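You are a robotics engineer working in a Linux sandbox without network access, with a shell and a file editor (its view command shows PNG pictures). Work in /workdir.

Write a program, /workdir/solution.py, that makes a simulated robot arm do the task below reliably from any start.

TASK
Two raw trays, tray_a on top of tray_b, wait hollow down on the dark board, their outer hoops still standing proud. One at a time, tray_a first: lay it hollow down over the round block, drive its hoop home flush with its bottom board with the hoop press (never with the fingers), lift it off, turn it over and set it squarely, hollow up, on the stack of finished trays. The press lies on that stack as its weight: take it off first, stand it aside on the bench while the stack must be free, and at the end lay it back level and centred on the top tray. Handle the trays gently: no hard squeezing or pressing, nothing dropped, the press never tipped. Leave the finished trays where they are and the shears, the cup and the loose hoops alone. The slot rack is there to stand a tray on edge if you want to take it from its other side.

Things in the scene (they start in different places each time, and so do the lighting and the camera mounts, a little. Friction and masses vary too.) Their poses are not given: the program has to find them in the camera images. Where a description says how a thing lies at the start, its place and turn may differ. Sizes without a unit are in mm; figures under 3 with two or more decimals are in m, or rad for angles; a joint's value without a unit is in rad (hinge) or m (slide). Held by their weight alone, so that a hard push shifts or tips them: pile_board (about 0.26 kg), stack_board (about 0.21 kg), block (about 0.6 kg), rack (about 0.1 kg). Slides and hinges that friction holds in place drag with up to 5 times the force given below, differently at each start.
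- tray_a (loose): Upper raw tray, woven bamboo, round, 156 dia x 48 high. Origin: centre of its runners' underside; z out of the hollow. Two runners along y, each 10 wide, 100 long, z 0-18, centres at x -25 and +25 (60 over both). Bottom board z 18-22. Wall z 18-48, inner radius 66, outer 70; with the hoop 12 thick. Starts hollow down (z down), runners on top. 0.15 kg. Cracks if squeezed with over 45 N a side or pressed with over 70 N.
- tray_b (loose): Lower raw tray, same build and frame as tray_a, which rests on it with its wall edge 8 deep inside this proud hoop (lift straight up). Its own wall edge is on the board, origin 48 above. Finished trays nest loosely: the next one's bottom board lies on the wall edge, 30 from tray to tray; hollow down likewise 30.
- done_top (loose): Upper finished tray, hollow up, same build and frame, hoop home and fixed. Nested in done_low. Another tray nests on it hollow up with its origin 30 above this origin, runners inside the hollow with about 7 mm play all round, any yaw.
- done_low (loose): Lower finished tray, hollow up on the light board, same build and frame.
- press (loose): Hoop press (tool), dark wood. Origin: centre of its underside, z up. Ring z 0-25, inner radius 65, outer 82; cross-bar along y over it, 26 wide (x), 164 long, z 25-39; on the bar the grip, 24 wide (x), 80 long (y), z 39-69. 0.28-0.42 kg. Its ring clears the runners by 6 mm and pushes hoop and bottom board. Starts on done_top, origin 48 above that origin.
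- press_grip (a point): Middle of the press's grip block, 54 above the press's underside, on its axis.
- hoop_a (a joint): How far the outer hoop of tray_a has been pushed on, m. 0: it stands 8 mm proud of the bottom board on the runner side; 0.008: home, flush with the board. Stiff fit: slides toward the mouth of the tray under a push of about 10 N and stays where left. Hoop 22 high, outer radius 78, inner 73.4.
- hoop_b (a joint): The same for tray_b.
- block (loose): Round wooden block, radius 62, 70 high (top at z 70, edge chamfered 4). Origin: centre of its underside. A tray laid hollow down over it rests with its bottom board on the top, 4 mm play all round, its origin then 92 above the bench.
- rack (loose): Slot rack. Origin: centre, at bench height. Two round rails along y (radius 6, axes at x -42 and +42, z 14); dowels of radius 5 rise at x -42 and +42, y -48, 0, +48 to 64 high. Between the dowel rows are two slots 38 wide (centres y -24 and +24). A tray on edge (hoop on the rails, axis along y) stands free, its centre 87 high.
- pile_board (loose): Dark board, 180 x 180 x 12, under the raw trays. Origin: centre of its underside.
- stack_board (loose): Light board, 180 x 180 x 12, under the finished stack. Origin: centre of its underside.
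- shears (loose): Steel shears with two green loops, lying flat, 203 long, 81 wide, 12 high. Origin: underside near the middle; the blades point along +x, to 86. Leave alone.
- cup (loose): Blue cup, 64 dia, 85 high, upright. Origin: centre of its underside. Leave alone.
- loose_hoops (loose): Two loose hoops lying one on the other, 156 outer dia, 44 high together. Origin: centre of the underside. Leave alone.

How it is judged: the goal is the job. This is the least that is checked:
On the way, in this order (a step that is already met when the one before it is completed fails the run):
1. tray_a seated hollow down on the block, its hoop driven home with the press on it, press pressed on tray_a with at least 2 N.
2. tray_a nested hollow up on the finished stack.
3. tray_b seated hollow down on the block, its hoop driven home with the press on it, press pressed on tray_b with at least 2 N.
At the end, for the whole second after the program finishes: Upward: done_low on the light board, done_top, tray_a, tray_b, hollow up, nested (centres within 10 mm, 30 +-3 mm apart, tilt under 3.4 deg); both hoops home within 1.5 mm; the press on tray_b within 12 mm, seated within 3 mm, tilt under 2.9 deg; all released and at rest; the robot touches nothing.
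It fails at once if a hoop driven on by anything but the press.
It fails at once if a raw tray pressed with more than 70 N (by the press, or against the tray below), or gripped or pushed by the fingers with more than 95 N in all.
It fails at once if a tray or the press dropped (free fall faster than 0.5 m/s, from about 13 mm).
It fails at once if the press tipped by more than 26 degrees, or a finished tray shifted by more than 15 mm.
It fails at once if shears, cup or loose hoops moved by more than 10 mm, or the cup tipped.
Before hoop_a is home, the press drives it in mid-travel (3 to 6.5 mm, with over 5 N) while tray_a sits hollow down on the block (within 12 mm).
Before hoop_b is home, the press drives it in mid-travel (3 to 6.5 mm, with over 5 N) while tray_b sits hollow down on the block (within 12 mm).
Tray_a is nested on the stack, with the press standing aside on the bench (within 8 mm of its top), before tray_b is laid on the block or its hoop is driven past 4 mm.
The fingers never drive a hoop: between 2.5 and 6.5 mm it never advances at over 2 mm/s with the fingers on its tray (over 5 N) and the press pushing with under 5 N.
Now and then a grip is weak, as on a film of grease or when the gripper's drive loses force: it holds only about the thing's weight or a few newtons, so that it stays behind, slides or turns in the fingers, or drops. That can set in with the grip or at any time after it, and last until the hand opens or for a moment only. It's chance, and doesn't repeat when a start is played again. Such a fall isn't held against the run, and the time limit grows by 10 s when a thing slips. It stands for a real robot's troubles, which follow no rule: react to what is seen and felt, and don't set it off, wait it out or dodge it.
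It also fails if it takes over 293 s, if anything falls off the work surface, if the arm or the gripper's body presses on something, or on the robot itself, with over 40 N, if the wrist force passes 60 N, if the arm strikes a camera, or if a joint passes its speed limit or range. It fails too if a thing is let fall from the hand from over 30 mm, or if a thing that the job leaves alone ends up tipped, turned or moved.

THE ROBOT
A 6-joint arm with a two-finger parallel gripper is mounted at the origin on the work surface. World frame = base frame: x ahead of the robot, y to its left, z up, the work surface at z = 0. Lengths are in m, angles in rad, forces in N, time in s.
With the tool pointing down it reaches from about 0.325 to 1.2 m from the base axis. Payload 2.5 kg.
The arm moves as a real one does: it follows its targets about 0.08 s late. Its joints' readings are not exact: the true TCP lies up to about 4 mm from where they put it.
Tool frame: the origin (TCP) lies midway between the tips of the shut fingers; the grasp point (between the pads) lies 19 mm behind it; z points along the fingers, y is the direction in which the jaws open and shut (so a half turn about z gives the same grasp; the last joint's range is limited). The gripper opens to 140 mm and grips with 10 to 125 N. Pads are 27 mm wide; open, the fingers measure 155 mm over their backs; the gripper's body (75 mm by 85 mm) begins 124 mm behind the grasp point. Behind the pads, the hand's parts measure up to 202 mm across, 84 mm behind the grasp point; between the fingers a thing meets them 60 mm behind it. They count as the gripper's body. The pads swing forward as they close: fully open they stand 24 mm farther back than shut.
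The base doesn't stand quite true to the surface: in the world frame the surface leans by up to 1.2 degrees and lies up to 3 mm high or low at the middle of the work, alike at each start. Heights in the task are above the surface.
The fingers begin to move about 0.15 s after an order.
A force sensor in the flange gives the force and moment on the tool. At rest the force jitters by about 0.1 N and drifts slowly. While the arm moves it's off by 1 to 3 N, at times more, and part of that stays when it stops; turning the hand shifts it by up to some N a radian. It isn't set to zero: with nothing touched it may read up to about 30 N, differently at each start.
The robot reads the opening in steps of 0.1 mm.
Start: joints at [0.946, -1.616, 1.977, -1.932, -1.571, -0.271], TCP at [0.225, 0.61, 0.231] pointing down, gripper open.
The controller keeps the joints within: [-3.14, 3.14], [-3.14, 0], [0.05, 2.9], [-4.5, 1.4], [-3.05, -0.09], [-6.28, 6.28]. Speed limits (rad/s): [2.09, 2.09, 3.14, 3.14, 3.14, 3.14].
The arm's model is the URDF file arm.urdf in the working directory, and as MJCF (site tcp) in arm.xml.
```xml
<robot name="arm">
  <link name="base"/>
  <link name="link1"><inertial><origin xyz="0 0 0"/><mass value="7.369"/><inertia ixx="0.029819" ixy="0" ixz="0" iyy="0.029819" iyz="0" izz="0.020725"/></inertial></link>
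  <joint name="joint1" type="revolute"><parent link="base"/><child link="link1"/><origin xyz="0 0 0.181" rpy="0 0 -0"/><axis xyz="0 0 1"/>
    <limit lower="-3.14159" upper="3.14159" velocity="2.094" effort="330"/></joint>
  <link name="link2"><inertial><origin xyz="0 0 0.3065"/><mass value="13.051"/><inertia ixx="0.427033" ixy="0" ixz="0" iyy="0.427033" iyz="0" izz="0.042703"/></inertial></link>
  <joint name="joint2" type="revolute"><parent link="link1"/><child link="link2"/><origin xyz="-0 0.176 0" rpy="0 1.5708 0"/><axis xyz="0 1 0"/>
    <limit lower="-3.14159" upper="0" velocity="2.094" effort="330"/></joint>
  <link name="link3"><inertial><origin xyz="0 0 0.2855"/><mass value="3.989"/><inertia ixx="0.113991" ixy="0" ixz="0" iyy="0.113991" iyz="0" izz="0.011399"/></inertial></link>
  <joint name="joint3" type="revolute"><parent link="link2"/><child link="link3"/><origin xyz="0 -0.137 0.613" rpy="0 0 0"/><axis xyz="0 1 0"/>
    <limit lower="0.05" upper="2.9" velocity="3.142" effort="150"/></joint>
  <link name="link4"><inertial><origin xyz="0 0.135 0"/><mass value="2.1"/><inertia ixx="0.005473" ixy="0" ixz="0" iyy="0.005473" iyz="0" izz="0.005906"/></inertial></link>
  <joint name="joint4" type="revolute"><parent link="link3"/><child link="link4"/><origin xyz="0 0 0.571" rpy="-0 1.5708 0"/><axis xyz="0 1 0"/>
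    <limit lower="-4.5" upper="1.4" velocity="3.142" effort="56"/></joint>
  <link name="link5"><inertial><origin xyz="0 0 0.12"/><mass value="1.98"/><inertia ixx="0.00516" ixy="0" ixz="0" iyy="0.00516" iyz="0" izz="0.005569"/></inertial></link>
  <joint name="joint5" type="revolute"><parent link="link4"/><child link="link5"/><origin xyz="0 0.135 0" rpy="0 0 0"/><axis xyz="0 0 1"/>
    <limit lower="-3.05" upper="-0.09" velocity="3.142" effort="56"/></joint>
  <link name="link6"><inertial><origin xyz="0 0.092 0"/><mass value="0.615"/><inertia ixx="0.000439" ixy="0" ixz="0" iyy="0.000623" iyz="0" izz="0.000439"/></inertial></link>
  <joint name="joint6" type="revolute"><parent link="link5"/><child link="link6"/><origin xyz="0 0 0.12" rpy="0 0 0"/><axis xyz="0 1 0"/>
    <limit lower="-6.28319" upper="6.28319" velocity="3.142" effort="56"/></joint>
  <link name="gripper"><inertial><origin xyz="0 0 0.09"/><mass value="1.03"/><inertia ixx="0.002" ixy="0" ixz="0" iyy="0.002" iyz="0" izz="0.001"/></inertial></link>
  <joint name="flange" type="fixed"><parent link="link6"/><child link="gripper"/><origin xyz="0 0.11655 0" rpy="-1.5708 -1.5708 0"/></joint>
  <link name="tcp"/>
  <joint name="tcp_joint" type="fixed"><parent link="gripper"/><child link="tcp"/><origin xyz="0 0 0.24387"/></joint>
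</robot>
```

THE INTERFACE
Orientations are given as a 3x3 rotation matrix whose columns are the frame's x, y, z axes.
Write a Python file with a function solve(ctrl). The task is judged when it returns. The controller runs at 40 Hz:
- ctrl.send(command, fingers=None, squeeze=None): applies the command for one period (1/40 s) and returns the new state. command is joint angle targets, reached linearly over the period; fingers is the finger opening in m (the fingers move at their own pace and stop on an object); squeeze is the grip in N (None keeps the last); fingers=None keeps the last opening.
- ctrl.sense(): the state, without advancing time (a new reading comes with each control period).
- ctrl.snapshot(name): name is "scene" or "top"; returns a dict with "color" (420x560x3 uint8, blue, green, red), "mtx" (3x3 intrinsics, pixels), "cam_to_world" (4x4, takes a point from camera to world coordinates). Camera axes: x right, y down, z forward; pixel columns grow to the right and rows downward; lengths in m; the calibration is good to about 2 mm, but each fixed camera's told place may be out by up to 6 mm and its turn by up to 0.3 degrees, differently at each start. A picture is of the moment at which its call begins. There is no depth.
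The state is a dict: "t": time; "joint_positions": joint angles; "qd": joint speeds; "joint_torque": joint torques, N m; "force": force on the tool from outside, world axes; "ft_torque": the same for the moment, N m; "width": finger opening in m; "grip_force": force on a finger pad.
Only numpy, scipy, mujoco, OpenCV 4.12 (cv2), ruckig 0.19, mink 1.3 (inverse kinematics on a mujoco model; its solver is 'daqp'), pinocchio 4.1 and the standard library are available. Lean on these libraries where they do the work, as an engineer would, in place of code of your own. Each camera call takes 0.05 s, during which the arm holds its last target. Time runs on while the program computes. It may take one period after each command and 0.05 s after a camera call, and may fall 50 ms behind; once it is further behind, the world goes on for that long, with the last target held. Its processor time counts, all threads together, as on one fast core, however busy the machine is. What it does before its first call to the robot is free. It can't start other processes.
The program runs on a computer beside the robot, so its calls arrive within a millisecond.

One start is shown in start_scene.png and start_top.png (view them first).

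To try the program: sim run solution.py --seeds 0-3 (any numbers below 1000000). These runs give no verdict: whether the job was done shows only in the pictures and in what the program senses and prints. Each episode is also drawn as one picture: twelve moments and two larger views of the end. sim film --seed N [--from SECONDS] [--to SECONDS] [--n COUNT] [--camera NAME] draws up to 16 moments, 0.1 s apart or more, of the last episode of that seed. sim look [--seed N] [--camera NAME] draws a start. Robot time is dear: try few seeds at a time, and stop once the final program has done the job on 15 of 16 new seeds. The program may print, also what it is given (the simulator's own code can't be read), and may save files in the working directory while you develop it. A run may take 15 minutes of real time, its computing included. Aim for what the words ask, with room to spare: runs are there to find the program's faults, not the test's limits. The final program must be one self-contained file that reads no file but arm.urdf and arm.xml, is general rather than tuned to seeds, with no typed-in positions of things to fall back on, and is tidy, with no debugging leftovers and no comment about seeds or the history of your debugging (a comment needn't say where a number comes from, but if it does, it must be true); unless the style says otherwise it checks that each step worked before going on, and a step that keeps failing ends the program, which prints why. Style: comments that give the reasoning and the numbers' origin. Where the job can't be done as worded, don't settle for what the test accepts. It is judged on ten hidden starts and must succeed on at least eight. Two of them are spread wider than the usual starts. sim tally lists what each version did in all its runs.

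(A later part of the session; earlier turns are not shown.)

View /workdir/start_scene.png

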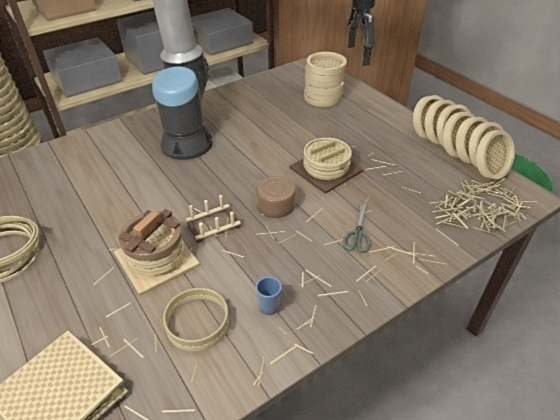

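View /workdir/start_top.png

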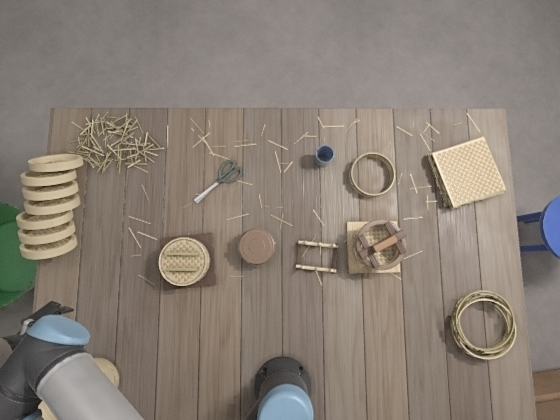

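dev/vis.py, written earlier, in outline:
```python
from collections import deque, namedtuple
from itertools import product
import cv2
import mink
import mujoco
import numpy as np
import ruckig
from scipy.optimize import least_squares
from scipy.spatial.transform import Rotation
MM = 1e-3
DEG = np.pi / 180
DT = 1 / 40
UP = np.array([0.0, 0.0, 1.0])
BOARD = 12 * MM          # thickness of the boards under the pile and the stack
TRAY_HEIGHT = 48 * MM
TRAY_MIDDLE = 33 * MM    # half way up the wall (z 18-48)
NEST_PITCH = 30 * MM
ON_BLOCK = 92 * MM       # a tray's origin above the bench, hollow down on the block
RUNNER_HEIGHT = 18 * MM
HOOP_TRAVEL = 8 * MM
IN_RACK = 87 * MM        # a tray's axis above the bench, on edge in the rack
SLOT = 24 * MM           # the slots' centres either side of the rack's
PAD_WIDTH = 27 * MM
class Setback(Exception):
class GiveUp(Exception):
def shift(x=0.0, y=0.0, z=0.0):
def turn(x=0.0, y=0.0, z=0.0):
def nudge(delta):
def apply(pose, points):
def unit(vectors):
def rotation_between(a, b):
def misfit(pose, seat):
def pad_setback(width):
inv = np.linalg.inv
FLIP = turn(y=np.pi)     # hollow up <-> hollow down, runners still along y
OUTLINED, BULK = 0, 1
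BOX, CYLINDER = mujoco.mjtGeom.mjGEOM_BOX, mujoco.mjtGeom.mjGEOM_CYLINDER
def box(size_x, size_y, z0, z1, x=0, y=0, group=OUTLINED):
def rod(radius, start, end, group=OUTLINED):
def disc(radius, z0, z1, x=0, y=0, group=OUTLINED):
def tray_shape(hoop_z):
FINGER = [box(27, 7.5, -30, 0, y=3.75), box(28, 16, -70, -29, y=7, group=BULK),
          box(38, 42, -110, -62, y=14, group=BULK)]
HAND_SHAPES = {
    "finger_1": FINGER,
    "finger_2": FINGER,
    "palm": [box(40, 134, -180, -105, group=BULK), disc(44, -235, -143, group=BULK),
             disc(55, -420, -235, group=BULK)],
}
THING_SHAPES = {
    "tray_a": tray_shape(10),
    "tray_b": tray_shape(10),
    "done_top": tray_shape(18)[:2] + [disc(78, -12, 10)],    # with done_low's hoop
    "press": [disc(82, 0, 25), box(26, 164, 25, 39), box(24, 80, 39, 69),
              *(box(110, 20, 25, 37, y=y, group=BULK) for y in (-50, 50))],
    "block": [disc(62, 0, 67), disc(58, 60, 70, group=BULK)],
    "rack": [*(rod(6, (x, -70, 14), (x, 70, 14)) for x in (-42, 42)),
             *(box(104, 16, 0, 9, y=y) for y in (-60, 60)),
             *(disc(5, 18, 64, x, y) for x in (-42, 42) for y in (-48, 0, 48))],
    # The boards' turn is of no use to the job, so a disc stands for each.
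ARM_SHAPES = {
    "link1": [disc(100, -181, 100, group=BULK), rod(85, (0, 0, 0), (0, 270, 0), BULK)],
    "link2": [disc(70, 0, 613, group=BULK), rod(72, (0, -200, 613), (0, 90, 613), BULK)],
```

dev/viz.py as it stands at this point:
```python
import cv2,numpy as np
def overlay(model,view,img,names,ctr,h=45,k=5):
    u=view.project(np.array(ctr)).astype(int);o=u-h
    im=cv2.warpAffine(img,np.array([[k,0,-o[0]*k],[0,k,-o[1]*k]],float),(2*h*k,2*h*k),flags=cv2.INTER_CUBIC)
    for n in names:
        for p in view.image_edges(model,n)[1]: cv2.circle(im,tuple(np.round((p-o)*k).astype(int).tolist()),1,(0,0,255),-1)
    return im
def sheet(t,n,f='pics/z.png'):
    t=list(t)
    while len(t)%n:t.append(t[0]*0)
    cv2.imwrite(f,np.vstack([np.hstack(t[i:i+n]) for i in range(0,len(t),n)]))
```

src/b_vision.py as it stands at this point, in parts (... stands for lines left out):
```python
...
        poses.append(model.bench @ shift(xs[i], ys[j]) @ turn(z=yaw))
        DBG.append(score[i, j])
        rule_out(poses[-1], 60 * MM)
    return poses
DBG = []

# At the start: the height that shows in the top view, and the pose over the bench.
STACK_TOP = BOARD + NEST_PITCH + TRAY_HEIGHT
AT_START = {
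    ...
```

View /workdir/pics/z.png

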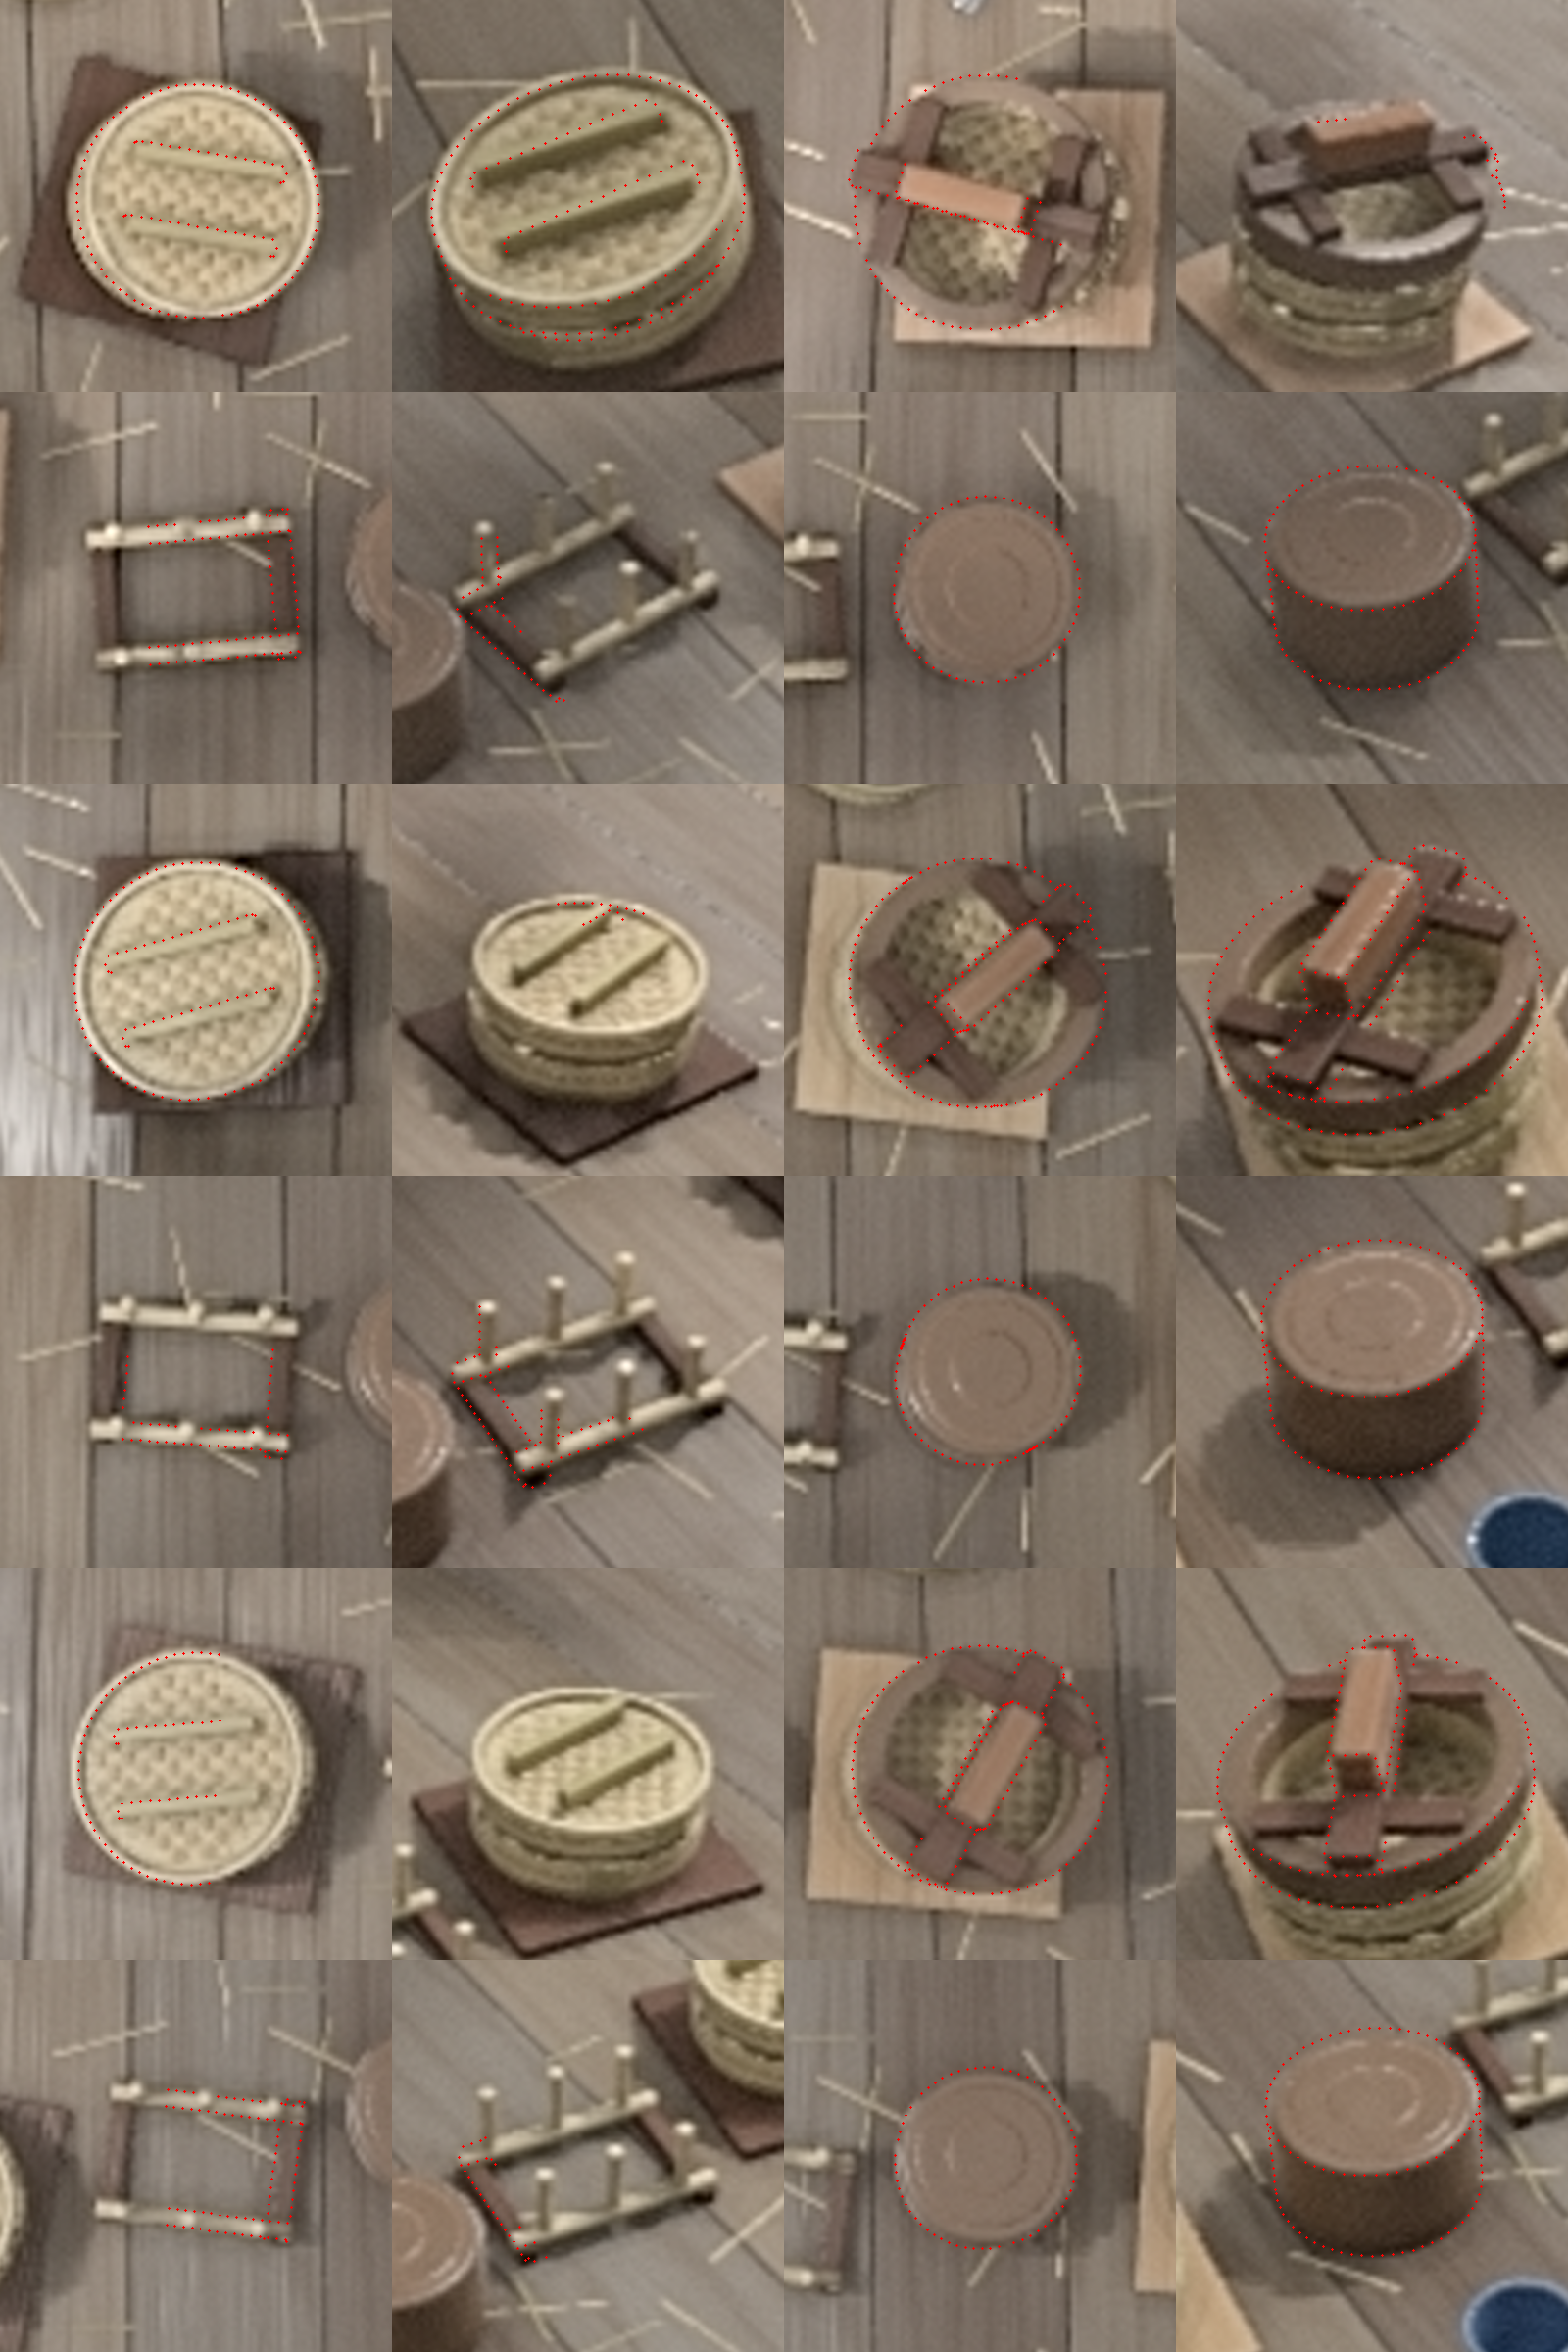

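```bash
cd /workdir; sed -i '/DBG/d' src/b_vision.py; python3 - <<'E'
p='src/b_vision.py';s=open(p).read()
s=s.replace("    return poses\n\n# At the start","    return poses\n\n\n# At the start");open(p,'w').write(s)
E
cat > src/c_arm.py <<'E'
# --------------------------------------------------------------------- arm

# The controller's ranges, less a margin that also keeps the wrist off its singularities.
JOINT_LOW = np.array([-3.14, -3.14, 0.05, -4.5, -3.05, -6.28]) + 0.15
JOINT_HIGH = np.array([3.14, 0.0, 2.9, 1.4, -0.09, 6.28]) - 0.15
JOINT_SPEED = 0.55 * np.array([2.09, 2.09, 3.14, 3.14, 3.14, 3.14])

# Speed (m/s), rate of turn (rad/s) and the time taken to reach them (s).
Pace = namedtuple("Pace", "speed spin ramp")
EMPTY = Pace(0.5, 1.6, 0.3)
LOADED = Pace(0.35, 1.2, 0.4)    # under 0.1 g, so the load on the grip hardly changes


def between(start, end, share):
    """The pose a share of the way along a straight move."""
    pose = turn(*share * rotation_between(start, end)) @ start
    pose[:3, 3] = start[:3, 3] + share * (end[:3, 3] - start[:3, 3])
    return pose


def profile(rate, ramp):
    """Jerk-limited trajectory from 0 to 1."""
    limits = ruckig.InputParameter(1)
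    limits.target_position = [1.0]
    limits.max_velocity = [rate]
    limits.max_acceleration = [rate / ramp]
    limits.max_jerk = [3 * rate / ramp ** 2]
    trajectory = ruckig.Trajectory(1)
    ruckig.Ruckig(1).calculate(limits, trajectory)
    return trajectory


class Arm:
    """Moves the hand. `target` is the TCP pose last ordered."""

    def __init__(self, ctrl):
        self.ctrl = ctrl
        self.kinematics = mink.Configuration(mujoco.MjModel.from_xml_path("arm.xml"))
        self.task = mink.FrameTask("tcp", "site", position_cost=1.0, orientation_cost=0.3)
        self.state = ctrl.sense()
        self.joints = np.array(self.state["joint_positions"])
        self.target = self.tcp()
        self.forces = deque([self.state["force"]], maxlen=6)
        self.held_width = None    # the opening on the thing held, None when empty

    def tcp(self):
        """The TCP pose by the joints' readings."""
        self.kinematics.update(self.state["joint_positions"])
        return self.kinematics.get_transform_frame_to_world("tcp", "site").as_matrix()

    def solve(self, pose, joints):
        """The joint angles for a pose, continuing from `joints`; None if out of reach."""
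        self.kinematics.update(joints)
        self.task.set_target(mink.SE3.from_matrix(pose))
        for _ in range(20):
            if np.abs(self.task.compute_error(self.kinematics)).max() < 2e-6:
                joints = self.kinematics.q.copy()
                return joints if np.all((JOINT_LOW < joints) & (joints < JOINT_HIGH)) else None
            step = mink.solve_ik(self.kinematics, [self.task], 1.0, "daqp", 1e-6, limits=[])
            self.kinematics.integrate_inplace(step, 1.0)
        return None

    def trace(self, waypoints, samples=6):
        """Joint angles along each leg of a move, or None if it leaves the arm's reach."""
        legs, joints = [], self.joints
        for start, end in zip([self.target, *waypoints], waypoints):
            legs.append([joints])
            for share in np.arange(1, samples + 1) / samples:
                joints = self.solve(between(start, end, share), joints)
                if joints is None:
                    return None
                legs[-1].append(joints)
        return np.array(legs)

    def step(self, pose=None, **gripper):
        """One control period. Fingers that close further have lost what they held."""
        if pose is not None:
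            joints = self.solve(pose, self.joints)
            if joints is None:
                raise Setback("the move leaves the arm's reach")
            self.joints, self.target = joints, pose
        self.state = self.ctrl.send(self.joints, **gripper)
        self.forces.append(self.state["force"])
        if self.held_width is not None and self.state["width"] < self.held_width - 7 * MM:
            self.held_width = None
            raise Setback("it slipped out of the fingers")

    def wait(self, seconds, **gripper):
        for _ in range(round(seconds / DT)):
            self.step(**gripper)

    def settle(self):
        """Let the arm catch up and return the force at rest, the zero for what follows."""
        self.wait(0.25)
        return np.mean(self.forces, axis=0)

    def move(self, *waypoints):
        """Straight legs through the waypoints, overlapping a little to round the corners."""
        pace = EMPTY if self.held_width is None else LOADED
        traced = self.trace(waypoints)
        if traced is None:
            raise Setback("the move leaves the arm's reach")
        origin, legs, finish, previous = self.target, [], 0.0, 0.0
        for start, end, joints in zip([origin, *waypoints], waypoints, traced):
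            travel, spin = end[:3, 3] - start[:3, 3], rotation_between(start, end)
            joint_time = np.max(np.abs(np.diff(joints, axis=0)) / JOINT_SPEED) * (len(joints) - 1)
            cruise = max(np.linalg.norm(travel) / pace.speed, np.linalg.norm(spin) / pace.spin,
                         joint_time, 1e-4)
            trajectory = profile(1 / cruise, pace.ramp)
            begin = finish - min(0.3, previous / 3, trajectory.duration / 3)
            legs.append((begin, trajectory, travel, spin))
            finish, previous = begin + trajectory.duration, trajectory.duration
        for now in np.arange(DT, finish + DT, DT):
            pose = origin.copy()
            for begin, trajectory, travel, spin in legs:
                share = trajectory.at_time(np.clip(now - begin, 0, trajectory.duration))[0][0]
                pose[:3, :3] = turn(*share * spin)[:3, :3] @ pose[:3, :3]
                pose[:3, 3] += share * travel
            self.step(pose)

    def feel(self, direction, distance, speed, zero, limit=3.0):
        """Creep along a direction until it is resisted by `limit` N; says whether it was.

        Hard contacts stiffen by 30 to 60 N/mm (measured on the bench) and the arm lags
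        its target, so on contact the target is taken back to where the arm is.
        """
        steps = max(1, int(np.ceil(distance / (speed * DT))))
        for _ in range(steps):
            self.step(shift(*direction * distance / steps) @ self.target)
            if (zero - self.state["force"]) @ direction > limit:
                lag = (self.target - self.tcp())[:3, 3] @ direction
                self.step(shift(*-direction * (lag + speed * DT / 2)) @ self.target)
                return True
        return False

    def set_fingers(self, width, speed, squeeze=None):
        """Lead the fingers to an opening; left to themselves they snap to at 0.25 m/s."""
        start = self.state["width"]
        for opening in np.linspace(start, width, int(abs(width - start) / (speed * DT)) + 2)[1:]:
            self.step(fingers=opening, squeeze=squeeze)
        self.wait(0.2)

    def grip(self, width, squeeze):
        self.set_fingers(width - 4 * MM, 0.04, squeeze)
        self.wait(0.3, fingers=0.0)
        if abs(self.state["width"] - width) > 5 * MM:
            raise Setback(f"the fingers closed to {self.state['width'] / MM:.0f} mm, "
                          f"not {width / MM:.0f}")
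        self.held_width = self.state["width"]

    def release(self, width):
        self.held_width = None
        self.set_fingers(width, 0.06)


E
cat > src/d_job.py <<'E'
# --------------------------------------------------------------------- job

TRAVEL_HEIGHT = 0.21     # for the TCP; the tallest thing, the press on the stack, is 159 mm


class Job:
    def __init__(self, ctrl):
        self.model = Model()
        self.ctrl = ctrl
        self.arm = Arm(ctrl)
        self.corrections = {camera: np.zeros(6) for camera in CAMERAS}

    def look(self):
        self.arm.wait(0.2)
        self.sync()
        return [View(self.ctrl.snapshot(c), self.corrections[c]) for c in CAMERAS]

    def sync(self):
        state = self.arm.state
        self.model.set_robot(state["joint_positions"], self.arm.tcp(), state["width"])


def solve(ctrl):
    import pickle
    job = Job(ctrl); arm = job.arm; out = []
    def shot():
        arm.wait(.25); out.append((arm.state, arm.tcp(), [ctrl.snapshot(c) for c in CAMERAS]))
    shot()
    arm.step(fingers=0.04, squeeze=20)
    for x, y, z, lean in [(.5,.38,.21,(0,-.8)),(.72,.3,.14,(0,-.8)),(.55,.1,.2,(-.8,0)),(.38,0,.15,(-.8,0)),(.74,0,.14,(0,-.8)),(.55,-.1,.2,(.8,0)),(.72,-.3,.2,(0,-.8)),(.5,-.38,.21,(0,-.8)),(.5,-.3,.21,(0,0)),(.5,0,.2,(0,0)),(.5,.3,.21,(0,0))]:
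        T = shift(x, y, z) @ turn(*lean) @ turn(z=np.pi/2 if lean[0] else np.pi) @ turn(x=np.pi)
        a = arm.target.copy(); a[2,3] = .21; b = T.copy(); b[2,3] = .21
        arm.move(a, b, T); shot()
    print(arm.joints, (arm.tcp()-arm.target)[:3,3])
    h = int(abs(out[0][2][0]['cam_to_world'][0, 3]) * 1e7); print('ID', h)
    pickle.dump(out, open(f'/workdir/data/c_{h}.pkl', 'wb'))
E
cat src/*.py > dev/cal.py; time sim run dev/cal.py --seeds 0-3 | tee /tmp/o.txt;  python3 - <<'E'
import re,os
for s,h in re.findall(r'seed (\d+):.*?ID (\d+)',open('/tmp/o.txt').read(),re.S): os.rename(f'data/c_{h}.pkl',f'data/c{s}.pkl')
E
```

```bash
cd /workdir; cat src/a_model.py src/b_vision.py > dev/vis.py; cat > dev/t2.py <<'E'
import sys,pickle,time;sys.path.insert(0,'dev')
from vis import *;from viz import *
np.set_printoptions(precision=2,suppress=True,linewidth=170)
t=[];t2=[]
for s in range(4):
    D=pickle.load(open(f'data/c{s}.pkl','rb'));m=Model();FS=[];VV=[]
    for st,T,sh in D[1:]:
        m.set_robot(st['joint_positions'],T,st['width']);VV.append([])
        for c,x in zip(CAMERAS,sh):
            v=View(x,np.zeros(6));mm=match_fingers(m,v);FS+=[(c,v,k) for k in mm];VV[-1].append((v,mm))
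    t0=time.process_time();cor=adjust(m,FS,[]);print(s,[cor[c]*1e3 for c in CAMERAS],time.process_time()-t0)
    st,T,sh=D[0];m.set_robot(st['joint_positions'],T,st['width'])
    V=[View(x,cor[c]) for c,x in zip(CAMERAS,sh)];found=[]
    for n,(h,T) in AT_START.items():
        m[n]=find_roughly(m,V[0],n,h,2,found)[0]@T;found.append(n)
    N=('tray_a','press','rack','block')
    for n in N:
        sp=(.005,.005,.005,.02,.02,.1)
        f=fit_edges(m,V,n,m[n],sp)
        if n=='tray_a':align_runners(m,V,n);f=fit_edges(m,V,n,m[n],sp)
        print(n,(f.pose@inv(AT_START[n][1]))[:3,3]*1e3,f.pose[:3,2]*1e3,round(f.support,2))
    for k in range(2):
        t0=time.process_time()
        cor=adjust(m,FS,[(c,v,v.match(m,n,2),n) for n in N for c,v in zip(CAMERAS,V)]);print([cor[c]*1e3 for c in CAMERAS],'bench',m.bench[2]*1e3,time.process_time()-t0)
    for n in N:
        print(n,m[n][:3,3]*1e3,end=' ');P=m[n]
        for v in V:print((fit_edges(m,[v],n,P,standing(.005,.1)).pose-P)[:2,3]*1e3,end=' ')
        m[n]=P;print()
        if s<2:t2+=[overlay(m,v,x['color'],[n],m[n][:3,3]+[0,0,.02 if n!='tray_a' else -.02],40) for v,x in zip(V,sh)]
    for (st,T,sh),vv in zip(D[1:],VV):
        m.set_robot(st['joint_positions'],T,st['width']);o=[]
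        for (v,mm),x in zip(vv,sh):
            if mm:
                e=np.concatenate([v.errors(k) for k in mm]);n=np.vstack([k.normals for k in mm]);d=np.linalg.lstsq(n,e)[0];o+=[len(e),d,np.std(e-n@d).round(2)]
            if s==0:t.append(overlay(m,v,x['color'],['finger_1','finger_2'],T[:3,3],18,8))
        print('   ',T[:3,3],*o)
sheet(t,6);sheet(t2,4,'pics/p.png')
E
OMP_NUM_THREADS=1 python3 dev/t2.py
```

View /workdir/pics/z.png

View /workdir/pics/p.png

```text
seed 0: ran (24.27 s)
  peaks (forces smoothed over 0.04 s; joint_speed as a share of its limit): {'wrist_N': 2.97, 'joint_speed': 0.55}
  printed:
    [ 0.2373963  -1.72106274  2.11027319 -1.96001326 -1.5707999  -2.90419268] [-7.60266744e-06  1.89684161e-05 -5.72186486e-06]
    ID 4034493
seed 1: ran (24.27 s)
  peaks (forces smoothed over 0.04 s; joint_speed as a share of its limit): {'wrist_N': 2.97, 'joint_speed': 0.55}
  printed:
    [ 0.2373963  -1.72106274  2.11027319 -1.96001326 -1.5707999  -2.90419268] [-2.77729030e-05  2.72297501e-05 -3.18068255e-05]
    ID 3857559
seed 2: ran (24.27 s)
  peaks (forces smoothed over 0.04 s; joint_speed as a share of its limit): {'wrist_N': 2.97, 'joint_speed': 0.55}
  printed:
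    [ 0.2373963  -1.72106274  2.11027319 -1.96001326 -1.5707999  -2.90419268] [-2.56751845e-05  2.99500150e-05 -2.94189070e-05]
    ID 3971383
seed 3: ran (24.27 s)
  peaks (forces smoothed over 0.04 s; joint_speed as a share of its limit): {'wrist_N': 2.97, 'joint_speed': 0.55}
  printed:
    [ 0.2373963  -1.72106274  2.11027319 -1.96001326 -1.5707999  -2.90419268] [-4.94767704e-06  2.46765246e-05 -2.17189323e-05]
    ID 4101584
seed 0 drawn, picture: /workdir/pics/film_37_0.png
seed 1 drawn, picture: /workdir/pics/film_37_1.png
seed 2 drawn, picture: /workdir/pics/film_37_2.png
seed 3 drawn, picture: /workdir/pics/film_37_3.png
4 run

real	0m43.726s
user	0m0.035s
sys	0m0.011s
```

```text
0 [array([ 1.75,  2.6 , -2.36, -0.16,  0.65, -1.18]), array([ 4.92, -1.  ,  0.72, -7.51, -3.45, -2.  ])] 0.3984915109999999
tray_a [ 539.65 -378.73    0.02] [  41.43  -46.57 -998.06] 0.67
press [505.88 315.19  -5.52] [-12.99  16.37 999.78] 0.66
rack [463.65  84.35  -0.86] [-10.24  -6.9  999.92] 0.81
block [479.72 -83.05  -2.75] [-84.11  11.22 996.39] 0.74
[array([ 3.6 ,  4.17, -1.74,  1.17, -0.8 , -2.73]), array([ 3.56, -0.37,  0.84, -6.99, -2.26, -1.42])] bench [   0.02   -0.28 1000.      0.34] 1.0889767640000003
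[array([ 3.8 ,  4.21, -1.61,  1.22, -0.97, -2.92]), array([ 3.11, -0.19,  1.07, -6.84, -1.91, -1.32])] bench [   0.46   -0.35 1000.      0.16] 1.240404281
tray_a [ 536.38 -373.98   90.38] [-0.04 -0.12] [ 0.31 -0.04] 
press [505.45 316.34  84.76] [0.4  0.38] [-0.72 -0.35] 
rack [463.78  84.61  -0.51] [-0.15  0.52] [ 0.22 -0.18] 
block [480.43 -83.06  -2.28] [-0.36 -0.67] [-0.26  0.46] 
    [0.5  0.38 0.21] 29 [-0.15 -0.44] 0.37 34 [ 0.15 -0.27] 0.48
    [0.72 0.3  0.14] 25 [ 0.03 -0.6 ] 0.34 30 [ 0.18 -0.21] 0.43
    [0.55 0.1  0.2 ] 24 [0.32 0.26] 0.44 30 [-0.05  0.04] 0.44
    [0.38 0.   0.15] 18 [-0.04 -0.11] 0.41 30 [-0.08  0.18] 0.41
    [ 0.74 -0.    0.14] 17 [-0.15 -0.68] 0.41 29 [-0.06 -0.1 ] 0.44
    [ 0.55 -0.1   0.2 ] 25 [-5.6   1.36] 0.39 22 [ 0.76 -0.75] 0.47
    [ 0.72 -0.3   0.2 ] 27 [-0.16 -0.41] 0.24 29 [-0.07  0.04] 0.44
    [ 0.5  -0.38  0.21] 29 [-0.13  0.29] 0.49 31 [-0.22 -0.16] 0.46
    [ 0.5  -0.3   0.21] 27 [-0.01  0.61] 0.39
    [0.5 0.  0.2] 29 [0.   0.74] 0.42
    [0.5  0.3  0.21] 31 [0.15 0.6 ] 0.46
1 [array([ 4.61, -2.56, -4.6 ,  3.63,  4.27,  2.22]), array([-1.99, -6.73, -2.93, -3.6 ,  0.58,  1.5 ])] 0.4707898650000004
tray_a [523.9  373.97  -6.85] [  42.73  -32.31 -998.56] 0.69
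press [ 556.21 -364.28    4.16] [-33.61   8.83 999.4 ] 0.62
rack [ 425.61 -160.44    3.6 ] [ 22.53  17.18 999.6 ] 0.71
block [542.91 140.59  -4.  ] [-85.22  35.19 995.74] 0.76
[array([ 2.34, -1.68, -4.39,  4.33,  6.04,  2.67]), array([ 0.37, -7.76, -6.44, -4.58, -1.21,  0.71])] bench [  -1.2     1.39 1000.      0.12] 0.8436437410000002
[array([ 1.49, -1.66, -3.99,  4.36,  6.8 ,  2.71]), array([ 0.14, -7.49, -7.1 , -4.43, -1.1 ,  0.42])] bench [  -1.01    1.62 1000.     -0.06] 1.0706680349999989
tray_a [520.05 377.23  83.02] [-2.28 -3.71] [ 0.   -0.18] 
press [ 553.02 -363.96   92.88] [ 0.32 -0.45] [-0.36  0.21] 
rack [ 425.39 -161.11    2.86] [0.01 0.11] [ 0.46 -0.34] 
block [543.03 139.95  -4.35] [0.03 0.61] [-0.51  0.76] 
    [0.5  0.38 0.21] 27 [ 0.11 -0.18] 0.39 34 [ 0.29 -0.15] 0.47
    [0.72 0.3  0.14] 23 [-0.   -0.12] 0.35 30 [ 0.1  -0.09] 0.39
    [0.55 0.1  0.2 ] 26 [0.22 0.04] 0.52 30 [-0.04  0.02] 0.51
    [0.38 0.   0.15] 20 [0.67 0.05] 0.31 21 [0.77 0.33] 0.35
    [ 0.74 -0.    0.14] 20 [-0.05 -0.5 ] 0.33 30 [-0.55 -0.16] 0.51
    [ 0.55 -0.1   0.2 ] 24 [-0.11  0.3 ] 0.3 20 [ 1.08 -0.95] 0.17
    [ 0.72 -0.3   0.2 ] 26 [ 0.13 -0.18] 0.4 30 [-0.22 -0.56] 0.37
    [ 0.5  -0.38  0.21] 29 [ 0.03 -0.28] 0.4 32 [ 0.17 -0.12] 0.45
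    [ 0.5  -0.3   0.21] 27 [0.37 0.85] 0.52
    [0.5 0.  0.2] 30 [0.11 0.75] 0.51
    [0.5  0.3  0.21] 31 [0.26 0.63] 0.52
2 [array([ 1.9 ,  3.03, -0.15, -1.21, -0.08,  1.34]), array([ 0.34, -1.72, -3.82, -3.13, -3.54,  2.81])] 0.288739811000001
tray_a [ 506.15 -356.35    1.82] [  30.94  -58.18 -997.83] 0.66
press [465.74 301.43  -7.52] [-24.53  22.78 999.44] 0.68
rack [ 446.42 -128.36    3.07] [-11.01   4.74 999.93] 0.76
block [460.    41.15   0.36] [-42.81  50.41 997.81] 0.72
[array([ 3.45,  2.95,  0.1 , -1.57, -1.12, -0.12]), array([-0.35, -2.22, -3.84, -3.57, -2.89,  2.84])] bench [   1.26   -1.   1000.     -1.13] 0.6798903500000009
[array([ 4.02,  3.01,  0.29, -1.58, -1.54, -0.58]), array([-0.66, -2.28, -3.71, -3.62, -2.64,  2.9 ])] bench [   1.     -1.39 1000.     -1.16] 0.6882894079999993
tray_a [ 503.7  -351.22   91.48] [-2.19  5.98] [ 0.57 -0.16] 
press [462.89 303.78  81.29] [0.56 0.23] [-1.18 -0.37] 
rack [ 446.25 -128.23    2.53] [ 0.01 -0.33] [-0.1  0.1] 
block [460.3   41.2   -0.39] [-0.02  0.01] [-0.82  0.49] 
    [0.5  0.38 0.21] 28 [-0.12 -0.43] 0.45 28 [-0.1  0.1] 0.48
    [0.72 0.3  0.14] 24 [-0.01 -0.57] 0.37 20 [-0.12 -0.08] 0.05
    [0.55 0.1  0.2 ] 26 [0.87 0.1 ] 0.5 30 [ 0.18 -0.02] 0.44
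    [ 0.38 -0.    0.15] 23 [3.02 0.02] 0.38 30 [0.02 0.09] 0.41
    [0.74 0.   0.14] 21 [-0.11 -0.55] 0.46 29 [ 0.16 -0.06] 0.51
    [ 0.55 -0.1   0.2 ] 27 [-7.08  0.58] 0.71 21 [ 0.95 -0.54] 0.4
    [ 0.72 -0.3   0.2 ] 26 [-0.03 -0.32] 0.34 30 [-0.13  0.11] 0.47
    [ 0.5  -0.38  0.21] 29 [-0.39 -0.07] 0.36 32 [-0.29 -0.14] 0.56
    [ 0.5  -0.3   0.21] 27 [-0.18  0.34] 0.42
    [0.5 0.  0.2] 30 [0.15 0.81] 0.5
    [0.5  0.3  0.21] 31 [0.44 0.47] 0.5
3 [array([-0.22,  0.5 , -0.5 ,  1.58, -2.  ,  2.49]), array([-0.56,  0.33,  1.17,  1.98,  1.48, -0.05])] 0.3735401610000011
tray_a [423.37 294.39  -5.21] [   0.22  -10.13 -999.95] 0.75
press [ 426.43 -306.48    0.02] [-31.75  16.39 999.36] 0.67
rack [446.25  94.39  -0.32] [-11.89   1.03 999.93] 0.79
block [493.61 -99.96   1.51] [-57.62  29.98 997.89] 0.77
[array([-1.86,  0.39,  0.34,  1.2 , -0.37,  1.49]), array([ 0.38, -0.39, -2.24,  1.19,  0.8 , -0.67])] bench [   0.01   -0.32 1000.     -0.39] 0.5931364659999989
[array([-1.91,  0.43,  0.42,  1.21, -0.32,  1.43]), array([ 0.6 , -0.51, -2.6 ,  1.08,  0.65, -0.71])] bench [   0.16   -0.25 1000.     -0.45] 0.5942419499999989
tray_a [422.95 295.17  84.33] [0.12 0.61] [-0.24 -0.41] 
press [ 423.68 -305.73   89.67] [ 0.13 -0.72] [-0.56  0.53] 
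rack [446.17  94.82  -0.73] [-0.24 -0.87] [0.15 0.83] 
block [ 493.8  -100.36    1.18] [ 0.04 -0.  ] [-0.12  0.01] 
    [0.5  0.38 0.21] 28 [-0.02 -0.69] 0.39 26 [ 2.57 -1.12] 0.47
    [0.72 0.3  0.14] 24 [-0.03 -0.85] 0.37 28 [ 0.02 -0.11] 0.47
    [0.55 0.1  0.2 ] 21 [0.73 0.16] 0.37 30 [-0.1  -0.06] 0.42
    [ 0.38 -0.    0.15] 22 [ 0.27 -0.24] 0.39 30 [-0.13 -0.08] 0.39
    [ 0.74 -0.    0.14] 18 [-0.3  -0.26] 0.33 30 [-0.91  0.11] 0.48
    [ 0.55 -0.1   0.2 ] 26 [0.07 0.38] 0.26 22 [ 0.26 -0.51] 0.48
    [ 0.72 -0.3   0.2 ] 27 [-0.19 -0.63] 0.42 27 [3.88 7.27] 0.63
    [ 0.5  -0.38  0.21] 29 [-0.11 -0.01] 0.33 28 [4.36 7.63] 0.59
    [ 0.5  -0.3   0.21] 26 [1.42 6.92] 0.61
    [0.5 0.  0.2] 30 [-0.26  0.51] 0.48
    [0.5  0.3  0.21] 31 [0.3  0.37] 0.53
```

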